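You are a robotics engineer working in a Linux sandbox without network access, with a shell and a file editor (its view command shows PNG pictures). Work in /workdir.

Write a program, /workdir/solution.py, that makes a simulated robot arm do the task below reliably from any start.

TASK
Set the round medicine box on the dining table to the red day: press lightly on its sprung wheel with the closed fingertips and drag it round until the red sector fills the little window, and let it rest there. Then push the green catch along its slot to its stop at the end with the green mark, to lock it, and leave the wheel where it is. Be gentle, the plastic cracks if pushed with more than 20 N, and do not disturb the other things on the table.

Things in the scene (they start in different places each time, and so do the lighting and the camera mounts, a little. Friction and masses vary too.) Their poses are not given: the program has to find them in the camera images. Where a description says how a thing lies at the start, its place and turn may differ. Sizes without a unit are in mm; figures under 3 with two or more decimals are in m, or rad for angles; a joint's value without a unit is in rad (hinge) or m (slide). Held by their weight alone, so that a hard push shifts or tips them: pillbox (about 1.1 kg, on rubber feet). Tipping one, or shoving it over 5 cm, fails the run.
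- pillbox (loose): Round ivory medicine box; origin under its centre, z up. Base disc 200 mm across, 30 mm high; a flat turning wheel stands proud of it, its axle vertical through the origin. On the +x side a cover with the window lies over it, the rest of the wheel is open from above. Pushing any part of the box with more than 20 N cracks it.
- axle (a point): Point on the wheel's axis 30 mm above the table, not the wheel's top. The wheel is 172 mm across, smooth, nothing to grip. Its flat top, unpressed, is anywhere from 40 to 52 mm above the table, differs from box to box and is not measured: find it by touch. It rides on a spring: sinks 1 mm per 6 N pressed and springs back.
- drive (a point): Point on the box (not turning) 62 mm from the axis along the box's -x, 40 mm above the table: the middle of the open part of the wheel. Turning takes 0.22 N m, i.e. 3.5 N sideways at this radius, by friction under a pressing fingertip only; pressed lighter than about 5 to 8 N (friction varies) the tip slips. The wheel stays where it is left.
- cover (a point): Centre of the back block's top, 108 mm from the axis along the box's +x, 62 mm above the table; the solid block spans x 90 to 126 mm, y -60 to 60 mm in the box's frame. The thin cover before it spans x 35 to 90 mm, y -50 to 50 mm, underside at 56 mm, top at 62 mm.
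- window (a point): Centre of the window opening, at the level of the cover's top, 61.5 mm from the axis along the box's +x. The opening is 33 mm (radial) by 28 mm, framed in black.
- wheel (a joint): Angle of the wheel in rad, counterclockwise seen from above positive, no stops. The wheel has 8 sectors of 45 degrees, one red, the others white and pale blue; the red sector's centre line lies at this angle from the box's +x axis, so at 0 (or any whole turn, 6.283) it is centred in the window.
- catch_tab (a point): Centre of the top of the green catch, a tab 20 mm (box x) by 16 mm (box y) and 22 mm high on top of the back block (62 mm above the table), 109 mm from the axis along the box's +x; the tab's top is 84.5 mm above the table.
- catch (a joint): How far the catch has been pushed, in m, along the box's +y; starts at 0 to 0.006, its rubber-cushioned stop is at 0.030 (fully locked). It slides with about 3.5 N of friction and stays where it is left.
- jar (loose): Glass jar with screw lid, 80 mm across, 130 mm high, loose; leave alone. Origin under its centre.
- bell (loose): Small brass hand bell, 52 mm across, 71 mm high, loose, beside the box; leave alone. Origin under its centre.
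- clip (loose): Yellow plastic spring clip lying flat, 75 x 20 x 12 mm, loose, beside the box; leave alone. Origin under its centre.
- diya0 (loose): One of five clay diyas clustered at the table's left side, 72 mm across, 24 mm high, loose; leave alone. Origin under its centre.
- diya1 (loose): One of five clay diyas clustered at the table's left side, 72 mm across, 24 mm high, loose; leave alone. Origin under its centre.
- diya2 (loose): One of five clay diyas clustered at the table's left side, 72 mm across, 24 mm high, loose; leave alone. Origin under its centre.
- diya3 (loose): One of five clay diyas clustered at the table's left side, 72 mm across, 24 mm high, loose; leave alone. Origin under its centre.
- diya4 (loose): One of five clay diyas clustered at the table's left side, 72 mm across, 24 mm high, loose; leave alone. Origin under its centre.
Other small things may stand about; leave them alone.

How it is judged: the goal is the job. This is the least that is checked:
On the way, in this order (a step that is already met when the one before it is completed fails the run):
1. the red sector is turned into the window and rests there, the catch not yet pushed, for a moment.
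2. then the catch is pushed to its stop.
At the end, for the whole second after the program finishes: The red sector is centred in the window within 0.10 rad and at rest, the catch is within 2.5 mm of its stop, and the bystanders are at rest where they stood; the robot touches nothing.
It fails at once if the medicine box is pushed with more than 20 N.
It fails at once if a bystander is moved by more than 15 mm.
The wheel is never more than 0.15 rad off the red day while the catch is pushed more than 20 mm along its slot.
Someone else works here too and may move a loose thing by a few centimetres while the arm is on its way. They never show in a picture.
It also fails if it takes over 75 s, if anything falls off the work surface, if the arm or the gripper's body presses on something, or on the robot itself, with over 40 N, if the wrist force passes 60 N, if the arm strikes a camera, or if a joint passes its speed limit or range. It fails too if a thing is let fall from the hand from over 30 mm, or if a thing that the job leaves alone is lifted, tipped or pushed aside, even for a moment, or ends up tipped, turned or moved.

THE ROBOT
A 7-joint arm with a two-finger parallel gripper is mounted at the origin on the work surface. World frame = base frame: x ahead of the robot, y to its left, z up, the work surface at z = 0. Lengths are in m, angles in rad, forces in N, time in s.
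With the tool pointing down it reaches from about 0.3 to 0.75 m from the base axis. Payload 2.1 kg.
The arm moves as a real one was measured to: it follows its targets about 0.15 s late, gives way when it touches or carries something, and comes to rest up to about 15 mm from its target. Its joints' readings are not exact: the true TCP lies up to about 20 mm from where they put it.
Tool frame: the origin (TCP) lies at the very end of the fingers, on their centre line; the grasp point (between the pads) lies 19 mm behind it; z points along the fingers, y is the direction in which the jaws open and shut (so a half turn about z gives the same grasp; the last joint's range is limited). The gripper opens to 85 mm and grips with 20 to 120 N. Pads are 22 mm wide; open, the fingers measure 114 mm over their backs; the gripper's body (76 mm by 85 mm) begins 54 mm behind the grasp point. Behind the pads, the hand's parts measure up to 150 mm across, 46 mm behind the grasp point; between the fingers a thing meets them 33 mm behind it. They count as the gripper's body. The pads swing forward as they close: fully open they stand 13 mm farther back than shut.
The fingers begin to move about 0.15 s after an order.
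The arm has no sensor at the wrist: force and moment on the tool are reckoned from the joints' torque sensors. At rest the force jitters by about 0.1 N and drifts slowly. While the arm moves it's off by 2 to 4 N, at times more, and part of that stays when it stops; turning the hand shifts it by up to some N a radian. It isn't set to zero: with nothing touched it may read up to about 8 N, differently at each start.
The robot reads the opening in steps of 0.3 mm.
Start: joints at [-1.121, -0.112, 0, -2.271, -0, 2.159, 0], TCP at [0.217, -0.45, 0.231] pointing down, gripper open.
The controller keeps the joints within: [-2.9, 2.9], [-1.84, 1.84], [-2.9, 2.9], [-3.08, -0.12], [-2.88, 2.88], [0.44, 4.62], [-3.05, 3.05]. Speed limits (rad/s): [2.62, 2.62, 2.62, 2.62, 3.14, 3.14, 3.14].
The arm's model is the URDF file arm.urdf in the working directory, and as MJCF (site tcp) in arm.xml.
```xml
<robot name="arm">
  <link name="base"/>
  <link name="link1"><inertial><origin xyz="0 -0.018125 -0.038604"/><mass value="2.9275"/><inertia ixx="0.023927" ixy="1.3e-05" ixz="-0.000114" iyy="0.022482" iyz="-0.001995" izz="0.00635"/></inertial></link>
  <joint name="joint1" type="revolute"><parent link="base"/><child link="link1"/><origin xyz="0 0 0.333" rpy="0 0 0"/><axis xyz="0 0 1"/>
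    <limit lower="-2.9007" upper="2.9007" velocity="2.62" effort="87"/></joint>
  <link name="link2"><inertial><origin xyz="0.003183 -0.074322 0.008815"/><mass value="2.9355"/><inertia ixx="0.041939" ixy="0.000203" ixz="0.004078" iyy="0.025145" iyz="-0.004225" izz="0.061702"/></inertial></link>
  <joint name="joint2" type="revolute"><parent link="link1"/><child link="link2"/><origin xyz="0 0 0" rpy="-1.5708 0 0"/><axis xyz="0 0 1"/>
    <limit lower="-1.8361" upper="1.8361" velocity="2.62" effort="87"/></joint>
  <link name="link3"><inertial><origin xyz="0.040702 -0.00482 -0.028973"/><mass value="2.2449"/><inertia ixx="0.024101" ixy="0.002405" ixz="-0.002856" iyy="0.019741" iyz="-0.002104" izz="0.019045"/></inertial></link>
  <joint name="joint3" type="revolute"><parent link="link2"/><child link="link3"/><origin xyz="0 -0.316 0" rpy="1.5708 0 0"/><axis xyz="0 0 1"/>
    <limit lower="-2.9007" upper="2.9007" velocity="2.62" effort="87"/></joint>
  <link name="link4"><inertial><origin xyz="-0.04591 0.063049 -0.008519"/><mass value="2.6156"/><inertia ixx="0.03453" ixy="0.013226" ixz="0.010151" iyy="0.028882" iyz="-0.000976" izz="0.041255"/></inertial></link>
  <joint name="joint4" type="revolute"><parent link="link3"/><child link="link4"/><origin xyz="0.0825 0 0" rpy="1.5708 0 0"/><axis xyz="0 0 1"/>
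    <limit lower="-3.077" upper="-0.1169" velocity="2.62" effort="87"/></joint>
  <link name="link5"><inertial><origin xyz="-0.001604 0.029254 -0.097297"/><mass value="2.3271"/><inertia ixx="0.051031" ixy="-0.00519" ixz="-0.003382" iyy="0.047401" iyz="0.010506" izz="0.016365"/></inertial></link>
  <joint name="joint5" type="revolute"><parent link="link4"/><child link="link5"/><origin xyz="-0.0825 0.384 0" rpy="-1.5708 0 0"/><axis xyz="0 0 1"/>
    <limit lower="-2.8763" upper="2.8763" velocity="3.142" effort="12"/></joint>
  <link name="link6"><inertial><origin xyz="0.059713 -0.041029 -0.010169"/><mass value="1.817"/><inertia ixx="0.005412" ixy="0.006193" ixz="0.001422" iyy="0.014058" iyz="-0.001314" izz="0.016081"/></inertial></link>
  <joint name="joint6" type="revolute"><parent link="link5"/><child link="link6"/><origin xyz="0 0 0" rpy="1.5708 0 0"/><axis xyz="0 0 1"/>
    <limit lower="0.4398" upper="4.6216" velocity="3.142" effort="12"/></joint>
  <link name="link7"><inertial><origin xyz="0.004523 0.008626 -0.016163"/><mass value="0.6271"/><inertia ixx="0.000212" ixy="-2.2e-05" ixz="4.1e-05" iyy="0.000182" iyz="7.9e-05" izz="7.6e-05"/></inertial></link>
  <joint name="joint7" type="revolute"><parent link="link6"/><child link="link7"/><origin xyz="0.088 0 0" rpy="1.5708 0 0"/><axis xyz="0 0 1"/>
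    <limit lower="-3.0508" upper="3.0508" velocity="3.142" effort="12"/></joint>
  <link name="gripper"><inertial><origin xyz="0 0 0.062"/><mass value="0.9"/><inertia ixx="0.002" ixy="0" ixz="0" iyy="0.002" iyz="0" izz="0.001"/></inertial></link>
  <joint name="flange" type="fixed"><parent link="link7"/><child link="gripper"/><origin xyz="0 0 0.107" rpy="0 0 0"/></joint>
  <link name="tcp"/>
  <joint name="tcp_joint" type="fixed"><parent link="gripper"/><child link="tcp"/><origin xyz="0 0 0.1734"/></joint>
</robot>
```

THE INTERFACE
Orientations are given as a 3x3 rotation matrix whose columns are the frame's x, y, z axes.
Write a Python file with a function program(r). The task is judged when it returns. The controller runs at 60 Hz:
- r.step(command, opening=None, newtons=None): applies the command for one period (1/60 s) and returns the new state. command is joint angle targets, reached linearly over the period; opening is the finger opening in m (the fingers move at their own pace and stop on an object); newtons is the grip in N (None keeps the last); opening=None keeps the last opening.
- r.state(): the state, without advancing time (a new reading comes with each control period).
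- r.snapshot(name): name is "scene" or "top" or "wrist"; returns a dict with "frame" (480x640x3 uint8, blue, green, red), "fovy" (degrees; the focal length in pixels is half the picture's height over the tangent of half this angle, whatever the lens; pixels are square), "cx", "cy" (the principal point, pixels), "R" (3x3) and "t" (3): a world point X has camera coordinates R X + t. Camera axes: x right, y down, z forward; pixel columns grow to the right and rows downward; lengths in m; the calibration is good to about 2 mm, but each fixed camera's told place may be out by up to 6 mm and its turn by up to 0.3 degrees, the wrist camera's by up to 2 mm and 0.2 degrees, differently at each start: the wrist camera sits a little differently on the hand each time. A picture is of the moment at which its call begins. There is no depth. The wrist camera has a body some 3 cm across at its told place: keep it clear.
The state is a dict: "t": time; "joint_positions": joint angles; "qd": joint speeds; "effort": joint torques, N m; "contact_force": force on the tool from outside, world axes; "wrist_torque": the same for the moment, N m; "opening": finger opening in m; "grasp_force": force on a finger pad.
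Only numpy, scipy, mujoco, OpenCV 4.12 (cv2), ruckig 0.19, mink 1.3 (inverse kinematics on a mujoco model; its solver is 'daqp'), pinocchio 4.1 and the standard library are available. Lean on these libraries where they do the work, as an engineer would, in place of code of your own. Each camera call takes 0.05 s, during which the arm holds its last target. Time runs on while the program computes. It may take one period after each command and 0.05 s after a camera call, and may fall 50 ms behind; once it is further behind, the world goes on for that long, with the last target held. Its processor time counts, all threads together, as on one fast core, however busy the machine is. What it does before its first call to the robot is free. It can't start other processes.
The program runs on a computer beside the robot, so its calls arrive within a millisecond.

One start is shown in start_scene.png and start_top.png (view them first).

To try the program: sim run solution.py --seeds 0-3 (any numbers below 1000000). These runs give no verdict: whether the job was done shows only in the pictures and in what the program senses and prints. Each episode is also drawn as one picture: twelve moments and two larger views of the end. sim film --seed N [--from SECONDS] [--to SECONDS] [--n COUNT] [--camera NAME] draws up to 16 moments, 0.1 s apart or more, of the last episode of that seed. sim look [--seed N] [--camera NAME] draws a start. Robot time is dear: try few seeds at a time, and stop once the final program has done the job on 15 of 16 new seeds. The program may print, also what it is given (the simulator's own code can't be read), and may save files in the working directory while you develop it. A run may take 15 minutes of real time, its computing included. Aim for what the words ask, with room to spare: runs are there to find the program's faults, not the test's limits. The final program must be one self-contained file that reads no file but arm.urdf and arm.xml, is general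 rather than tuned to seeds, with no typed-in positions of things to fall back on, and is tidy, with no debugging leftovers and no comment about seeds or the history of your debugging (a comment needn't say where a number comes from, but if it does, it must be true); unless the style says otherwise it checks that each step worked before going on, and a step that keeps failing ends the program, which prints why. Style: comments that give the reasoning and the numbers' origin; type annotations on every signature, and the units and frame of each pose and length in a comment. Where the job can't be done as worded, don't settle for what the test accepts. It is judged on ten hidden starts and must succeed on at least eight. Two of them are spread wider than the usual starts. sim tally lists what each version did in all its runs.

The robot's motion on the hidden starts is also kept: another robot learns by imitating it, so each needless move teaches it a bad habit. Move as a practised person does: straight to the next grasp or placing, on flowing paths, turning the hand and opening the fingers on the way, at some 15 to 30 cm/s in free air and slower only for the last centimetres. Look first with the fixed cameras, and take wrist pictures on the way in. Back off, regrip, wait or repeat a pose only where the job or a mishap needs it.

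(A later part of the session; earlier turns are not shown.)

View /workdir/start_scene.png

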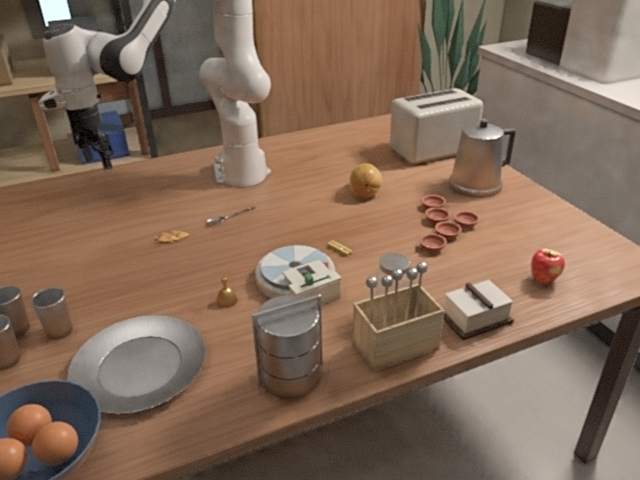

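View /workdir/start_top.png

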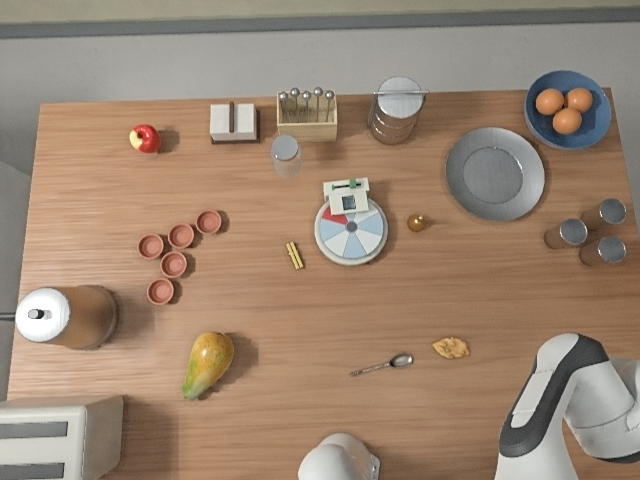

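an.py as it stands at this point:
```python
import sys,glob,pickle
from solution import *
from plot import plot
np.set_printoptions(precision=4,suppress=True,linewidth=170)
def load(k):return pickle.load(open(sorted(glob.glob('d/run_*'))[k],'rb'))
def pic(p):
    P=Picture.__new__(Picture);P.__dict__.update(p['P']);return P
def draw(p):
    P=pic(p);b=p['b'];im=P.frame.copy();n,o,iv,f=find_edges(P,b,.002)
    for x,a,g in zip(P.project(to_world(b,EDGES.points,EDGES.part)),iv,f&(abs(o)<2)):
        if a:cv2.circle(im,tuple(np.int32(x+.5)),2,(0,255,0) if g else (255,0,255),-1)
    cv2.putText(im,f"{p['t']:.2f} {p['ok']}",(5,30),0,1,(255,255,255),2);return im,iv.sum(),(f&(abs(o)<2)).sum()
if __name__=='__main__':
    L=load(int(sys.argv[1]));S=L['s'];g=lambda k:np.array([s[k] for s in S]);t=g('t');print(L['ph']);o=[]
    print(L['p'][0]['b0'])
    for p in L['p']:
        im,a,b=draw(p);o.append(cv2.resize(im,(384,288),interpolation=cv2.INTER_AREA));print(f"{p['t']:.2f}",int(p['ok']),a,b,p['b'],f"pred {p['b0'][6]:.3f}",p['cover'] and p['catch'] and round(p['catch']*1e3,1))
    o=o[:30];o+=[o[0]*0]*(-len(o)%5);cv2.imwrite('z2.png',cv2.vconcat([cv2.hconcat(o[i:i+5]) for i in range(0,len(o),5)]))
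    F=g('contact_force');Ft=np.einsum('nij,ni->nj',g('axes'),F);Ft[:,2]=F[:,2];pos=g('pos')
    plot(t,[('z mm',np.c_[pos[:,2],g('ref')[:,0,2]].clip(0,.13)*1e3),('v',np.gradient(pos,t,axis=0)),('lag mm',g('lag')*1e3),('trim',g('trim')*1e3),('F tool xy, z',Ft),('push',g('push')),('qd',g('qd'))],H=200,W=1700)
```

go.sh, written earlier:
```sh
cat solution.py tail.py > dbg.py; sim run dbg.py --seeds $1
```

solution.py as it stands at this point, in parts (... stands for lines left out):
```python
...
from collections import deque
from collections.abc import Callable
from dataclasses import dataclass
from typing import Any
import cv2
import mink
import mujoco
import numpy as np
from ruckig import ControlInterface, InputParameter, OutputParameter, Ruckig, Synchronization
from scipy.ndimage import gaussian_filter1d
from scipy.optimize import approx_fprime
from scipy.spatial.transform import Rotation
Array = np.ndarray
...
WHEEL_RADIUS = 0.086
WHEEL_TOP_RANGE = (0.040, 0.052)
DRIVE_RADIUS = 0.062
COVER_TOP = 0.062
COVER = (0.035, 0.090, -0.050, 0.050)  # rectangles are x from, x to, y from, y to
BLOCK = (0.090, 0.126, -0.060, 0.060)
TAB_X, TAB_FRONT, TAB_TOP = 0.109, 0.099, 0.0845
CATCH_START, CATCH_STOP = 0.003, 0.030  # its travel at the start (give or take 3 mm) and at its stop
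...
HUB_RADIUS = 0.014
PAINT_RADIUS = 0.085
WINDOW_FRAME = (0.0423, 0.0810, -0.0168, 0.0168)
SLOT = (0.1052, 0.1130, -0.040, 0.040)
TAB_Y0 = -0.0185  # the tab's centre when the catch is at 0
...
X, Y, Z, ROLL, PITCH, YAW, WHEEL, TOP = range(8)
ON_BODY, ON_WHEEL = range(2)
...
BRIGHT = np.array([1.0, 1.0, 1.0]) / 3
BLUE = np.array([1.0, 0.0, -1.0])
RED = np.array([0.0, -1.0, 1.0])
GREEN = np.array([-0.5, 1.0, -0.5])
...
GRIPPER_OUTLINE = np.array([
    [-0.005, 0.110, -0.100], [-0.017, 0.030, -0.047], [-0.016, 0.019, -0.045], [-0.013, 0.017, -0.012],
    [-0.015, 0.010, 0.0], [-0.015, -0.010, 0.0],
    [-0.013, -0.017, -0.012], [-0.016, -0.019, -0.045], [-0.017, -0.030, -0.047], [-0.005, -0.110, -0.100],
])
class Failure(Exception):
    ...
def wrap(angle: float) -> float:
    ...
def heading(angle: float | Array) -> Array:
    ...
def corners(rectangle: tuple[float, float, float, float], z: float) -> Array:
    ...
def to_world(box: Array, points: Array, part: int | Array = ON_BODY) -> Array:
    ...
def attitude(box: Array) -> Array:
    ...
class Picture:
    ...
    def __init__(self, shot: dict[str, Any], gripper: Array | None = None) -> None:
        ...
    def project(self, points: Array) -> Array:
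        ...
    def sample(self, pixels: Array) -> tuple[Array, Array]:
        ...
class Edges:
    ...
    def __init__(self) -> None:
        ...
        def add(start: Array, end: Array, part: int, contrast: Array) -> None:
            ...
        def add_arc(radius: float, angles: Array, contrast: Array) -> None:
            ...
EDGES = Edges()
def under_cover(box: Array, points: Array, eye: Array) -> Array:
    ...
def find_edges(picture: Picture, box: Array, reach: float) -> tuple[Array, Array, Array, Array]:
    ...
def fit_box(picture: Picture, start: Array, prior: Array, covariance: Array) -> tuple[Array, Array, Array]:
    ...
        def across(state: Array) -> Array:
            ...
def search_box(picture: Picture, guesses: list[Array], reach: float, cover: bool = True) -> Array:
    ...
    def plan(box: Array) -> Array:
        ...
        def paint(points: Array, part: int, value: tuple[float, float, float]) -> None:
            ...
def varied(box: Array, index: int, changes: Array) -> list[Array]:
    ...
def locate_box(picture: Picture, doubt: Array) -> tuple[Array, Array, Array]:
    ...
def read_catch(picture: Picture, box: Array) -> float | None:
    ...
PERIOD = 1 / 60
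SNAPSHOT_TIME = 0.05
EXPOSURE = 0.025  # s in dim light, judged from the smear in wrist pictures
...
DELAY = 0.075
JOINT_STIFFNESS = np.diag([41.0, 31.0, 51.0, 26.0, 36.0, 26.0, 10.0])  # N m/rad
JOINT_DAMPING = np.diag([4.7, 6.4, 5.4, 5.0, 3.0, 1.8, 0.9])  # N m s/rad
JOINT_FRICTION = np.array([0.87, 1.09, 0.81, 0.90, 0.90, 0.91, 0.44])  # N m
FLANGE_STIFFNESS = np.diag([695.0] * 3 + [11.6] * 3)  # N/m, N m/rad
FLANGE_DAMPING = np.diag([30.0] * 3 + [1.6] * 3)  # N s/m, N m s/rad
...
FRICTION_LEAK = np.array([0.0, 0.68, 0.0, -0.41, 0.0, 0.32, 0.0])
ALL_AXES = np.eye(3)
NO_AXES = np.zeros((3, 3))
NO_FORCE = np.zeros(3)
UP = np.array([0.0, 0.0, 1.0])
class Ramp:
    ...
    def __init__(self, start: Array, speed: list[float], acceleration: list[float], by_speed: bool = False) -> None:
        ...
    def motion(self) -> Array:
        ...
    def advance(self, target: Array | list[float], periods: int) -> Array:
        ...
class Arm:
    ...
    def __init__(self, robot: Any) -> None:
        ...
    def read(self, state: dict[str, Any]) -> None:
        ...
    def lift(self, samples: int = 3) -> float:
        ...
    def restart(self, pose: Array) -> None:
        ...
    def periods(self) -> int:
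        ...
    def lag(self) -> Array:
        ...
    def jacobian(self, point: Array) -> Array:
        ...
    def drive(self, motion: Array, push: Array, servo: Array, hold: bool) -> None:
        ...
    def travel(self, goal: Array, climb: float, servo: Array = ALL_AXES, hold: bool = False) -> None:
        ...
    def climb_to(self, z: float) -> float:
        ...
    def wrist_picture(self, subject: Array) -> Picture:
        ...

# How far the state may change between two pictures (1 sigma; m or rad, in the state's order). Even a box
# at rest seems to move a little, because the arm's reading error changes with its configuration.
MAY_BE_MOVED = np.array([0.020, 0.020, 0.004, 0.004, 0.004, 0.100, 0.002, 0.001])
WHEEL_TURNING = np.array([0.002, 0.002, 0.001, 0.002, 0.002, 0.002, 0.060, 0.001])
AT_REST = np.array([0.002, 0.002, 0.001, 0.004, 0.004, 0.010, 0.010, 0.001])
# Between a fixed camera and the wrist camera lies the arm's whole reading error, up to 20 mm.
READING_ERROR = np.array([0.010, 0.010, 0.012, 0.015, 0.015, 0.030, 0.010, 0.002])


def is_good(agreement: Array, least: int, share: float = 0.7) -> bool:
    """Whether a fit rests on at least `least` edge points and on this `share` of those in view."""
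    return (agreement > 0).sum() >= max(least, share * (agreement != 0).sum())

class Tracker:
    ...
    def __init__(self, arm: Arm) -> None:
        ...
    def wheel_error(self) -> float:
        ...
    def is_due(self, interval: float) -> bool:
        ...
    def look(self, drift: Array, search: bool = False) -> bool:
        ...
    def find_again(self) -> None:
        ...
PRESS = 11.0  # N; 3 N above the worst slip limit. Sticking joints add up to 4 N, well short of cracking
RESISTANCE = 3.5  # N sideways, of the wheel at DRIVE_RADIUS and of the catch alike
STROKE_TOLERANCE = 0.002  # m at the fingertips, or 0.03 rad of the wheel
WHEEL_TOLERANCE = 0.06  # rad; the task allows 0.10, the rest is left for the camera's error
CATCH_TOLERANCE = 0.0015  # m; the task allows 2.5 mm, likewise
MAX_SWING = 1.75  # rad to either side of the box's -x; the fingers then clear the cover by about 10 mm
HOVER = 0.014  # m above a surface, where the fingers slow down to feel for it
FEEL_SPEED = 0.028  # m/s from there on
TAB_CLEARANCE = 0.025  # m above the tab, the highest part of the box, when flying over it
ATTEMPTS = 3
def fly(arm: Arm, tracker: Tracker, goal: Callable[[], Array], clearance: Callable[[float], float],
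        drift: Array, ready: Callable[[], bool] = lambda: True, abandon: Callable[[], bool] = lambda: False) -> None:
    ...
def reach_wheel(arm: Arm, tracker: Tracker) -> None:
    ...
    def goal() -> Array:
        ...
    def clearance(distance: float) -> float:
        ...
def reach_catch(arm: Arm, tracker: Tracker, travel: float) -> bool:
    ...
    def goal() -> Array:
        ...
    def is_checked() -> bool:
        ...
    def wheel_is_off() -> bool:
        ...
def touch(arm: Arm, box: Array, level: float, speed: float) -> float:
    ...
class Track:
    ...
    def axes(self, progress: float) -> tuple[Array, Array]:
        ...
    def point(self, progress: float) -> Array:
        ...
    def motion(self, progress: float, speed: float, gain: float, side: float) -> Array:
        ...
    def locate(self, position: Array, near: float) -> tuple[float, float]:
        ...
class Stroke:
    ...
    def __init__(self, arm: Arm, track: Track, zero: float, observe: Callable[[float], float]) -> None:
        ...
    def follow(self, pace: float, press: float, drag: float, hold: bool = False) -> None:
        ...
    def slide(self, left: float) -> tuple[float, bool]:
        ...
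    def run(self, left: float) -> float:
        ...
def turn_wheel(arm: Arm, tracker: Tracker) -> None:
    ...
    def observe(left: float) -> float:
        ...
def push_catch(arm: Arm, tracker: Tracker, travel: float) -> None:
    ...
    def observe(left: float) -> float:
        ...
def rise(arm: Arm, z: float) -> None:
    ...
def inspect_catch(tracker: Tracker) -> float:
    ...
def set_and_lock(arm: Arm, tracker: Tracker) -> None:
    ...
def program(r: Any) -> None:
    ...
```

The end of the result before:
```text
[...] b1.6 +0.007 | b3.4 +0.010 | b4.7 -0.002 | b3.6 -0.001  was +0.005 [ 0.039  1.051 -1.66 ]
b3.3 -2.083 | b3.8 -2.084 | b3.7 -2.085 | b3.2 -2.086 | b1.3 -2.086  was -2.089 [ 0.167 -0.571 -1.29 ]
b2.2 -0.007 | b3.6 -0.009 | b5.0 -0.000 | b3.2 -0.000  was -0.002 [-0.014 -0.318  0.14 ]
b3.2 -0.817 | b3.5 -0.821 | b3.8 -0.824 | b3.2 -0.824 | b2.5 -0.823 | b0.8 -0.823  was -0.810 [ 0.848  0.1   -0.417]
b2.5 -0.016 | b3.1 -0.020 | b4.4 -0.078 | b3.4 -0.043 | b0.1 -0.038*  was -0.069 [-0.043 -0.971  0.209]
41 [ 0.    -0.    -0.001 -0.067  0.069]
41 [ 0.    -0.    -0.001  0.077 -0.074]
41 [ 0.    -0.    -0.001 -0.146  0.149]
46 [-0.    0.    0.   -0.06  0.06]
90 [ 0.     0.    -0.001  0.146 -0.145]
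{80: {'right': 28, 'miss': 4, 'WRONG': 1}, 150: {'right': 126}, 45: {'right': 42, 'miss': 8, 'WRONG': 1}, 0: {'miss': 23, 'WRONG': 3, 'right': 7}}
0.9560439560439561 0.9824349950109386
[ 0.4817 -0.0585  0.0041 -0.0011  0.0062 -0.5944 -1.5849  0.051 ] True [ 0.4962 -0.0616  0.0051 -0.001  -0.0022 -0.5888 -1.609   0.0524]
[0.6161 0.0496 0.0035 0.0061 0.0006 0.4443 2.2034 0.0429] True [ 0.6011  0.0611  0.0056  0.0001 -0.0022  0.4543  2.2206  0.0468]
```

```bash
cd /workdir; sed -i 's/0.012, 0.015, 0.015, 0.030/0.012, 0.025, 0.025, 0.030/' solution.py; sh go.sh 100 | grep -v drawn;  sh go.sh 7 | grep -v drawn; python summ.py 2; python an.py -2 | tail -n 22
```

View /workdir/z.png

```text
seed 100: ran (12.38 s, 0.2 s of it while the program computed)
  peaks (forces smoothed over 0.04 s; joint_speed as a share of its limit): {'wrist_N': 13.74, 'joint_speed': 0.48}
  printed:
    locked: wheel -0.022 rad from the red day, catch at 30.6 mm
    d/run_1799227367.26.pk [('reach_wheel', 0.2), ('touch', 3.42), ('carry', 4.0), ('reach_catch', 6.13), ('touch', 7.83), ('carry', 8.55), ('rise', 10.27)]
1 run
seed 7: ran (13.43 s, 0.1 s of it while the program computed)
  peaks (forces smoothed over 0.04 s; joint_speed as a share of its limit): {'wrist_N': 12.71, 'joint_speed': 0.67}
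  printed:
    locked: wheel +0.020 rad from the red day, catch at 30.9 mm
    d/run_1799227397.24.pk [('reach_wheel', 0.15), ('touch', 3.57), ('carry', 4.18), ('reach_catch', 7.15), ('touch', 8.82), ('carry', 9.53), ('rise', 11.37)]
1 run
-2 367.26.pk top [ 0.5037 -0.0287 -0.167  -0.8277] fails [] T 11.0
   jumps [(1.7, 12.0, -7.0, -1.0, -12.0)]
    whl dz 0.4 xy [-56.  24.] bump 8.1 N 9.1..12.6 ('corr', [0.002, -0.024, -0.002, 0.003, 0.002])
    tab dz 0.2 xy [110. -15.] bump 5.7 N 9.4..11.6 ('catch', [5.3, 9.1, 22.8, 30.2, 30.6], 'slip', [-2.4, -2.3, -2.4, -2.4, -2.3], 'boxmove', array([ 0.8, -0.2,  0.3, -0.1]))
    q7 -0.35 0.6 q4max -1.91 vmax 0.26
-1 397.24.pk top [ 0.5673  0.0968 -0.4969  2.1547] fails [] T 12.1
   jumps [(1.9, 16.0, -10.0, -3.0, 13.0)]
    whl dz -0.1 xy [-29. -54.] bump 8.8 N 9.6..13.1 ('corr', [0.005, 0.022, -0.003, -0.01, -0.019, -0.027, -0.011])
    tab dz 0.1 xy [110. -16.] bump 6.8 N 8.4..14.2 ('catch', [0.8, 6.7, 20.2, 30.6, 30.9], 'slip', [1.7, 1.8, 1.9, 1.9, 2.6], 'boxmove', array([ 1.1, -0.3, -1.7, -0.5]))
    q7 -0.48 1.81 q4max -1.65 vmax 0.28
[ 0.5037 -0.0287  0.0049  0.0002 -0.0013 -0.167  -0.8277  0.0484]
1.70 1 291 245 [ 0.5161 -0.036   0.0039 -0.0102 -0.0296 -0.179  -0.8209  0.0499] pred -0.828 False
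2.02 1 329 263 [ 0.5196 -0.0331  0.0041 -0.0183 -0.0359 -0.1731 -0.8245  0.0498] pred -0.821 False
2.35 1 155 150 [ 0.522  -0.0301  0.0036 -0.017  -0.0376 -0.1688 -0.8261  0.0501] pred -0.825 False
2.68 1 77 77 [ 0.5214 -0.0305  0.0036 -0.0152 -0.0385 -0.1773 -0.826   0.0501] pred -0.826 False
3.02 1 61 61 [ 0.5203 -0.0291  0.0037 -0.0101 -0.0412 -0.175  -0.8258  0.0501] pred -0.826 False
3.35 1 44 44 [ 0.5201 -0.0279  0.0044 -0.001  -0.0454 -0.1701 -0.8255  0.0502] pred -0.826 False
4.20 1 32 32 [ 0.5197 -0.0271  0.0045  0.0036 -0.0468 -0.1689 -0.8233  0.0504] pred -0.826 False
4.58 1 30 30 [ 0.5197 -0.0269  0.0044  0.0058 -0.0488 -0.1681 -0.7462  0.0503] pred -0.722 False
4.97 1 30 30 [ 0.5198 -0.0268  0.0045  0.0082 -0.0467 -0.168  -0.3045  0.0505] pred -0.302 False
5.35 1 31 31 [ 0.5195 -0.0267  0.0045  0.0117 -0.044  -0.1678 -0.0951  0.0504] pred -0.098 False
5.88 1 31 31 [ 0.5194 -0.0266  0.0045  0.0143 -0.0424 -0.1676 -0.0197  0.0504] pred -0.022 False
6.40 1 34 34 [ 0.52   -0.0266  0.006   0.015  -0.0419 -0.1674 -0.0195  0.0505] pred -0.020 False
6.73 1 76 76 [ 0.522  -0.0298  0.0052  0.0144 -0.0413 -0.1798 -0.0239  0.0505] pred -0.019 False
7.07 1 220 172 [ 0.5227 -0.0309  0.0016  0.0041 -0.0429 -0.143  -0.0539  0.0521] pred -0.024 False
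7.40 1 292 253 [ 0.5217 -0.0318  0.0024 -0.007  -0.0454 -0.1714 -0.0267  0.0488] pred -0.054 False
7.73 1 256 254 [ 0.5193 -0.0328  0.0034 -0.0248 -0.0328 -0.1738 -0.0231  0.0468] pred -0.027 5.5
8.75 1 251 245 [ 0.5187 -0.0325  0.0034 -0.0268 -0.0298 -0.1712 -0.0218  0.0467] pred -0.023 5.3
9.13 1 247 243 [ 0.5186 -0.0319  0.0034 -0.0273 -0.0301 -0.1703 -0.0224  0.0466] pred -0.022 9.1
9.52 1 246 243 [ 0.5188 -0.0318  0.0035 -0.0267 -0.0305 -0.1697 -0.0236  0.0466] pred -0.022 22.8
10.02 1 252 250 [ 0.5187 -0.0317  0.0037 -0.0249 -0.0295 -0.17   -0.0228  0.0467] pred -0.024 30.2
10.98 1 265 265 [ 0.5196 -0.0327  0.0044 -0.0256 -0.0295 -0.1713 -0.0225  0.0468] pred -0.023 30.6
```

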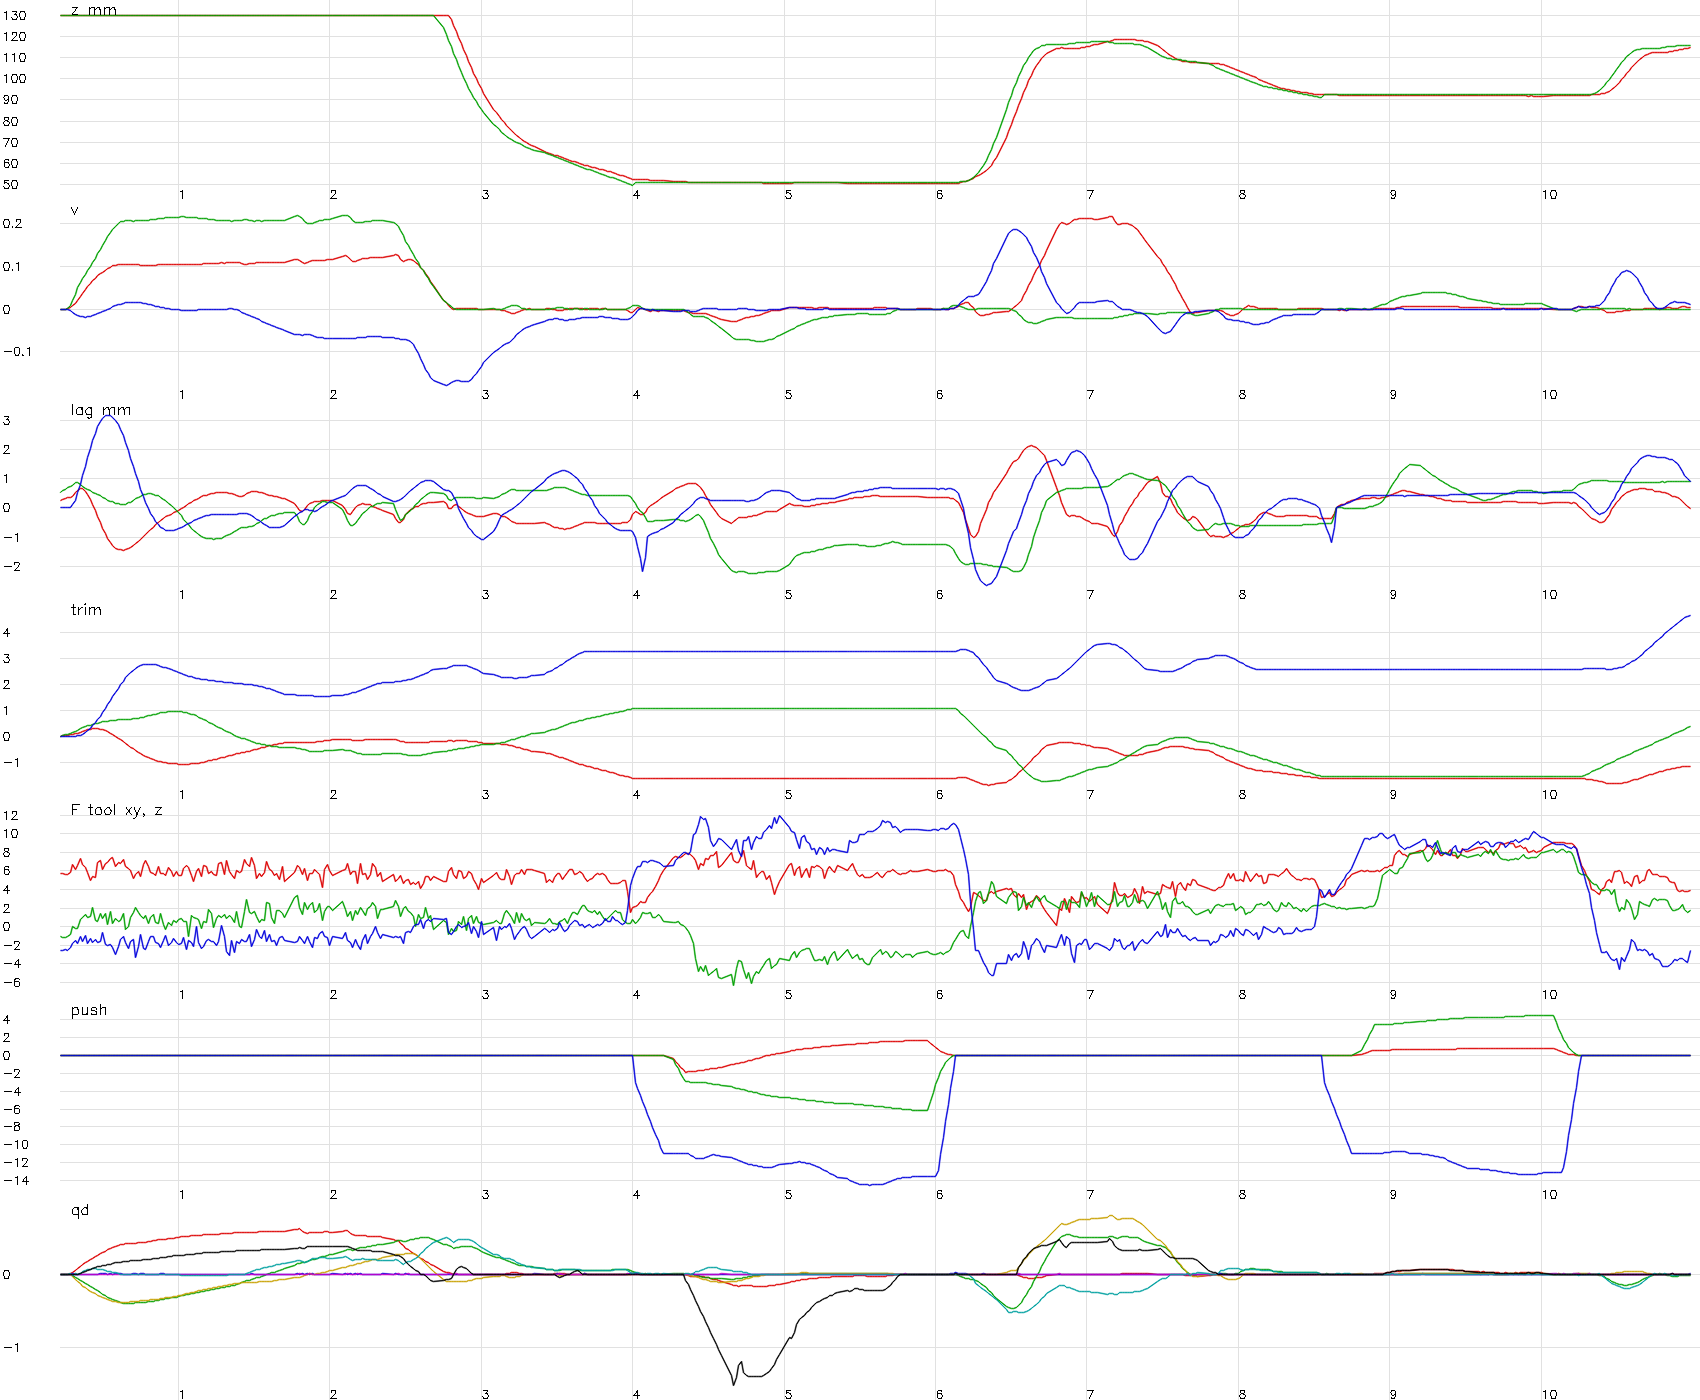

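```bash
cd /workdir; md5sum solution.py; sim run solution.py --seeds 200-203 | grep -v drawn;  sim run solution.py --seeds 204-207
```

```text
c1fd9fd61d16ecfa612e2231d65d76a6  solution.py
seed 200: ran (13.65 s, 0.12 s of it while the program computed)
  peaks (forces smoothed over 0.04 s; joint_speed as a share of its limit): {'wrist_N': 14.52, 'joint_speed': 0.61}
  printed:
    locked: wheel +0.013 rad from the red day, catch at 30.4 mm
seed 201: ran (13.42 s, 0.13 s of it while the program computed)
  peaks (forces smoothed over 0.04 s; joint_speed as a share of its limit): {'wrist_N': 13.26, 'joint_speed': 0.6}
  printed:
    locked: wheel +0.003 rad from the red day, catch at 30.6 mm
seed 202: ran (12.81 s, 0.07 s of it while the program computed)
  peaks (forces smoothed over 0.04 s; joint_speed as a share of its limit): {'wrist_N': 13.8, 'joint_speed': 0.61}
  printed:
    locked: wheel +0.012 rad from the red day, catch at 31.1 mm
seed 203: ran (12.73 s, 0.08 s of it while the program computed)
  peaks (forces smoothed over 0.04 s; joint_speed as a share of its limit): {'wrist_N': 13.75, 'joint_speed': 0.62}
  printed:
    locked: wheel +0.013 rad from the red day, catch at 30.7 mm
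4 run
seed 204: ran (12.43 s, 0.22 s of it while the program computed)
  peaks (forces smoothed over 0.04 s; joint_speed as a share of its limit): {'wrist_N': 12.56, 'joint_speed': 0.48}
  printed:
    locked: wheel +0.023 rad from the red day, catch at 30.7 mm
seed 205: ran (13.72 s, 0.14 s of it while the program computed)
  peaks (forces smoothed over 0.04 s; joint_speed as a share of its limit): {'wrist_N': 14.78, 'joint_speed': 0.61}
  printed:
    locked: wheel -0.016 rad from the red day, catch at 30.2 mm
seed 206: ran (12.3 s, 0.18 s of it while the program computed)
  peaks (forces smoothed over 0.04 s; joint_speed as a share of its limit): {'wrist_N': 13.08, 'joint_speed': 0.48}
  printed:
    locked: wheel -0.005 rad from the red day, catch at 30.4 mm
seed 207: ran (12.32 s, 0.11 s of it while the program computed)
  peaks (forces smoothed over 0.04 s; joint_speed as a share of its limit): {'wrist_N': 13.86, 'joint_speed': 0.57}
  printed:
    locked: wheel +0.020 rad from the red day, catch at 30.6 mm
seed 204 drawn, picture: /workdir/pics/film_36_204.png
seed 205 drawn, picture: /workdir/pics/film_36_205.png
seed 206 drawn, picture: /workdir/pics/film_36_206.png
seed 207 drawn, picture: /workdir/pics/film_36_207.png
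4 run
```

```bash
cd /workdir; sim run solution.py --seeds 208-211 | grep -v drawn;  sim run solution.py --seeds 212-215 | grep -v drawn; python - <<'E'
import cv2,glob
o=[]
for s in range(200,216):
    im=cv2.imread(glob.glob(f'pics/film_*_{s}.png')[0])[675:];im=cv2.resize(im,None,fx=.42,fy=.42,interpolation=cv2.INTER_AREA);cv2.putText(im,str(s),(3,30),0,.6,(255,255,255),2);o.append(im)
cv2.imwrite('z.png',cv2.vconcat([cv2.hconcat(o[i:i+4]) for i in range(0,16,4)]))
E
sim tally solution.py
```

View /workdir/z.png

```text
seed 208: ran (11.74 s, 0.07 s of it while the program computed)
  peaks (forces smoothed over 0.04 s; joint_speed as a share of its limit): {'wrist_N': 13.55, 'joint_speed': 0.48}
  printed:
    locked: wheel -0.018 rad from the red day, catch at 30.9 mm
seed 209: ran (12.68 s, 0.17 s of it while the program computed)
  peaks (forces smoothed over 0.04 s; joint_speed as a share of its limit): {'wrist_N': 13.29, 'joint_speed': 0.47}
  printed:
    locked: wheel +0.009 rad from the red day, catch at 30.1 mm
seed 210: ran (12.29 s, 0.17 s of it while the program computed)
  peaks (forces smoothed over 0.04 s; joint_speed as a share of its limit): {'wrist_N': 13.78, 'joint_speed': 0.47}
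  printed:
    locked: wheel +0.015 rad from the red day, catch at 30.7 mm
seed 211: ran (13.0 s, 0.13 s of it while the program computed)
  peaks (forces smoothed over 0.04 s; joint_speed as a share of its limit): {'wrist_N': 14.25, 'joint_speed': 0.57}
  printed:
    locked: wheel +0.015 rad from the red day, catch at 30.3 mm
4 run
seed 212: ran (12.41 s, 0.11 s of it while the program computed)
  peaks (forces smoothed over 0.04 s; joint_speed as a share of its limit): {'wrist_N': 15.42, 'joint_speed': 0.47}
  printed:
    locked: wheel +0.006 rad from the red day, catch at 30.3 mm
seed 213: ran (14.04 s, 0.12 s of it while the program computed)
  peaks (forces smoothed over 0.04 s; joint_speed as a share of its limit): {'wrist_N': 14.69, 'joint_speed': 0.62}
  printed:
    locked: wheel +0.006 rad from the red day, catch at 30.0 mm
seed 214: ran (14.26 s, 0.09 s of it while the program computed)
  peaks (forces smoothed over 0.04 s; joint_speed as a share of its limit): {'wrist_N': 14.52, 'joint_speed': 0.59}
  printed:
    locked: wheel -0.009 rad from the red day, catch at 30.1 mm
seed 215: ran (14.05 s, 0.17 s of it while the program computed)
  peaks (forces smoothed over 0.04 s; joint_speed as a share of its limit): {'wrist_N': 14.03, 'joint_speed': 0.62}
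  printed:
    locked: wheel +0.015 rad from the red day, catch at 29.9 mm
4 run
versions 1-2: 3 runs
version 3, dbg.py: 1 runs, on seeds 0; peak wrist force 15 N, highest fall 0 mm, largest shift of a thing to be left alone 0 mm
version 4, dbg.py: 3 runs, on seeds 1-3; peak wrist force 16 N, highest fall 0 mm, largest shift of a thing to be left alone 23 mm
version 5, dbg.py: 1 runs, on seeds 1; peak wrist force 14 N, highest fall 0 mm, largest shift of a thing to be left alone 0 mm
version 6, dbg.py: 6 runs, on seeds 2-7; peak wrist force 15 N, highest fall 0 mm, largest shift of a thing to be left alone 0 mm
version 7, dbgA.py: 1 runs, on seeds 8; peak wrist force 13 N, highest fall 0 mm, largest shift of a thing to be left alone 0 mm
version 8, dbgB.py: 1 runs, on seeds 9; peak wrist force 14 N, highest fall 0 mm, largest shift of a thing to be left alone 0 mm
version 9, dbg.py: 4 runs, on seeds 9-12; peak wrist force 15 N, highest fall 0 mm, largest shift of a thing to be left alone 0 mm
version 10, solution.py: 4 runs, on seeds 100-103; peak wrist force 14 N, highest fall 0 mm, largest shift of a thing to be left alone 0 mm
version 11, dbg.py: 1 runs, on seeds 100; peak wrist force 0 N, highest fall 0 mm, largest shift of a thing to be left alone 0 mm
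version 12, dbg.py: 1 runs, on seeds 100; peak wrist force 14 N, highest fall 0 mm, largest shift of a thing to be left alone 0 mm
version 13, dbg.py: 2 runs, on seeds 7,100; peak wrist force 14 N, highest fall 0 mm, largest shift of a thing to be left alone 0 mm
version 14, solution.py as it stands: 16 runs, on seeds 200-215; peak wrist force 15 N, highest fall 0 mm, largest shift of a thing to be left alone 0 mm
```

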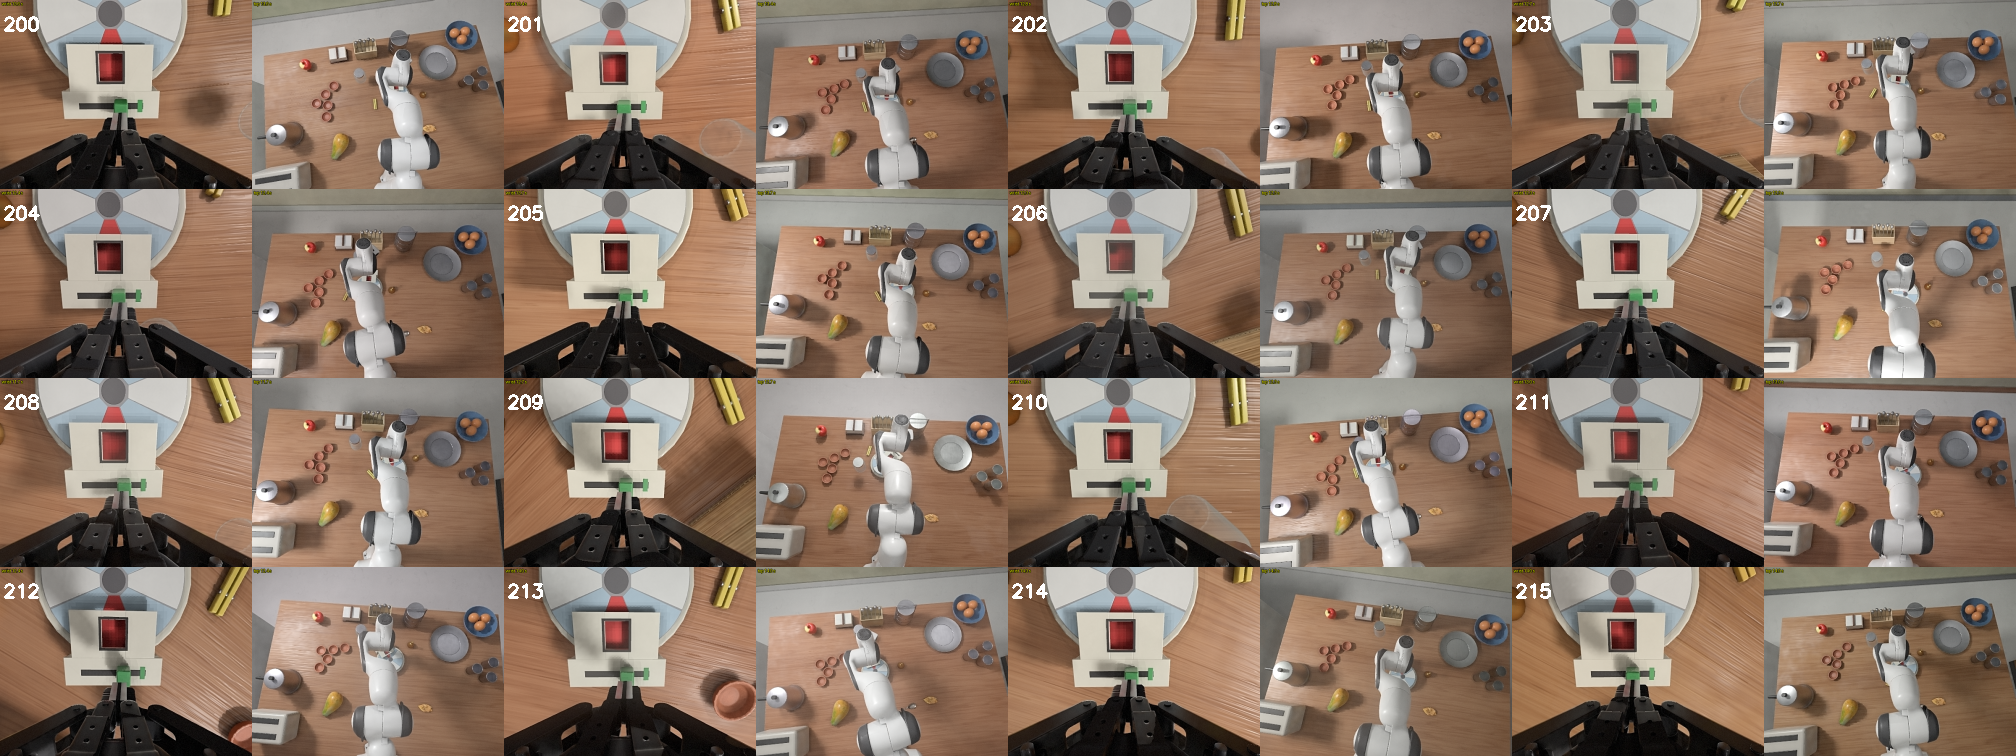

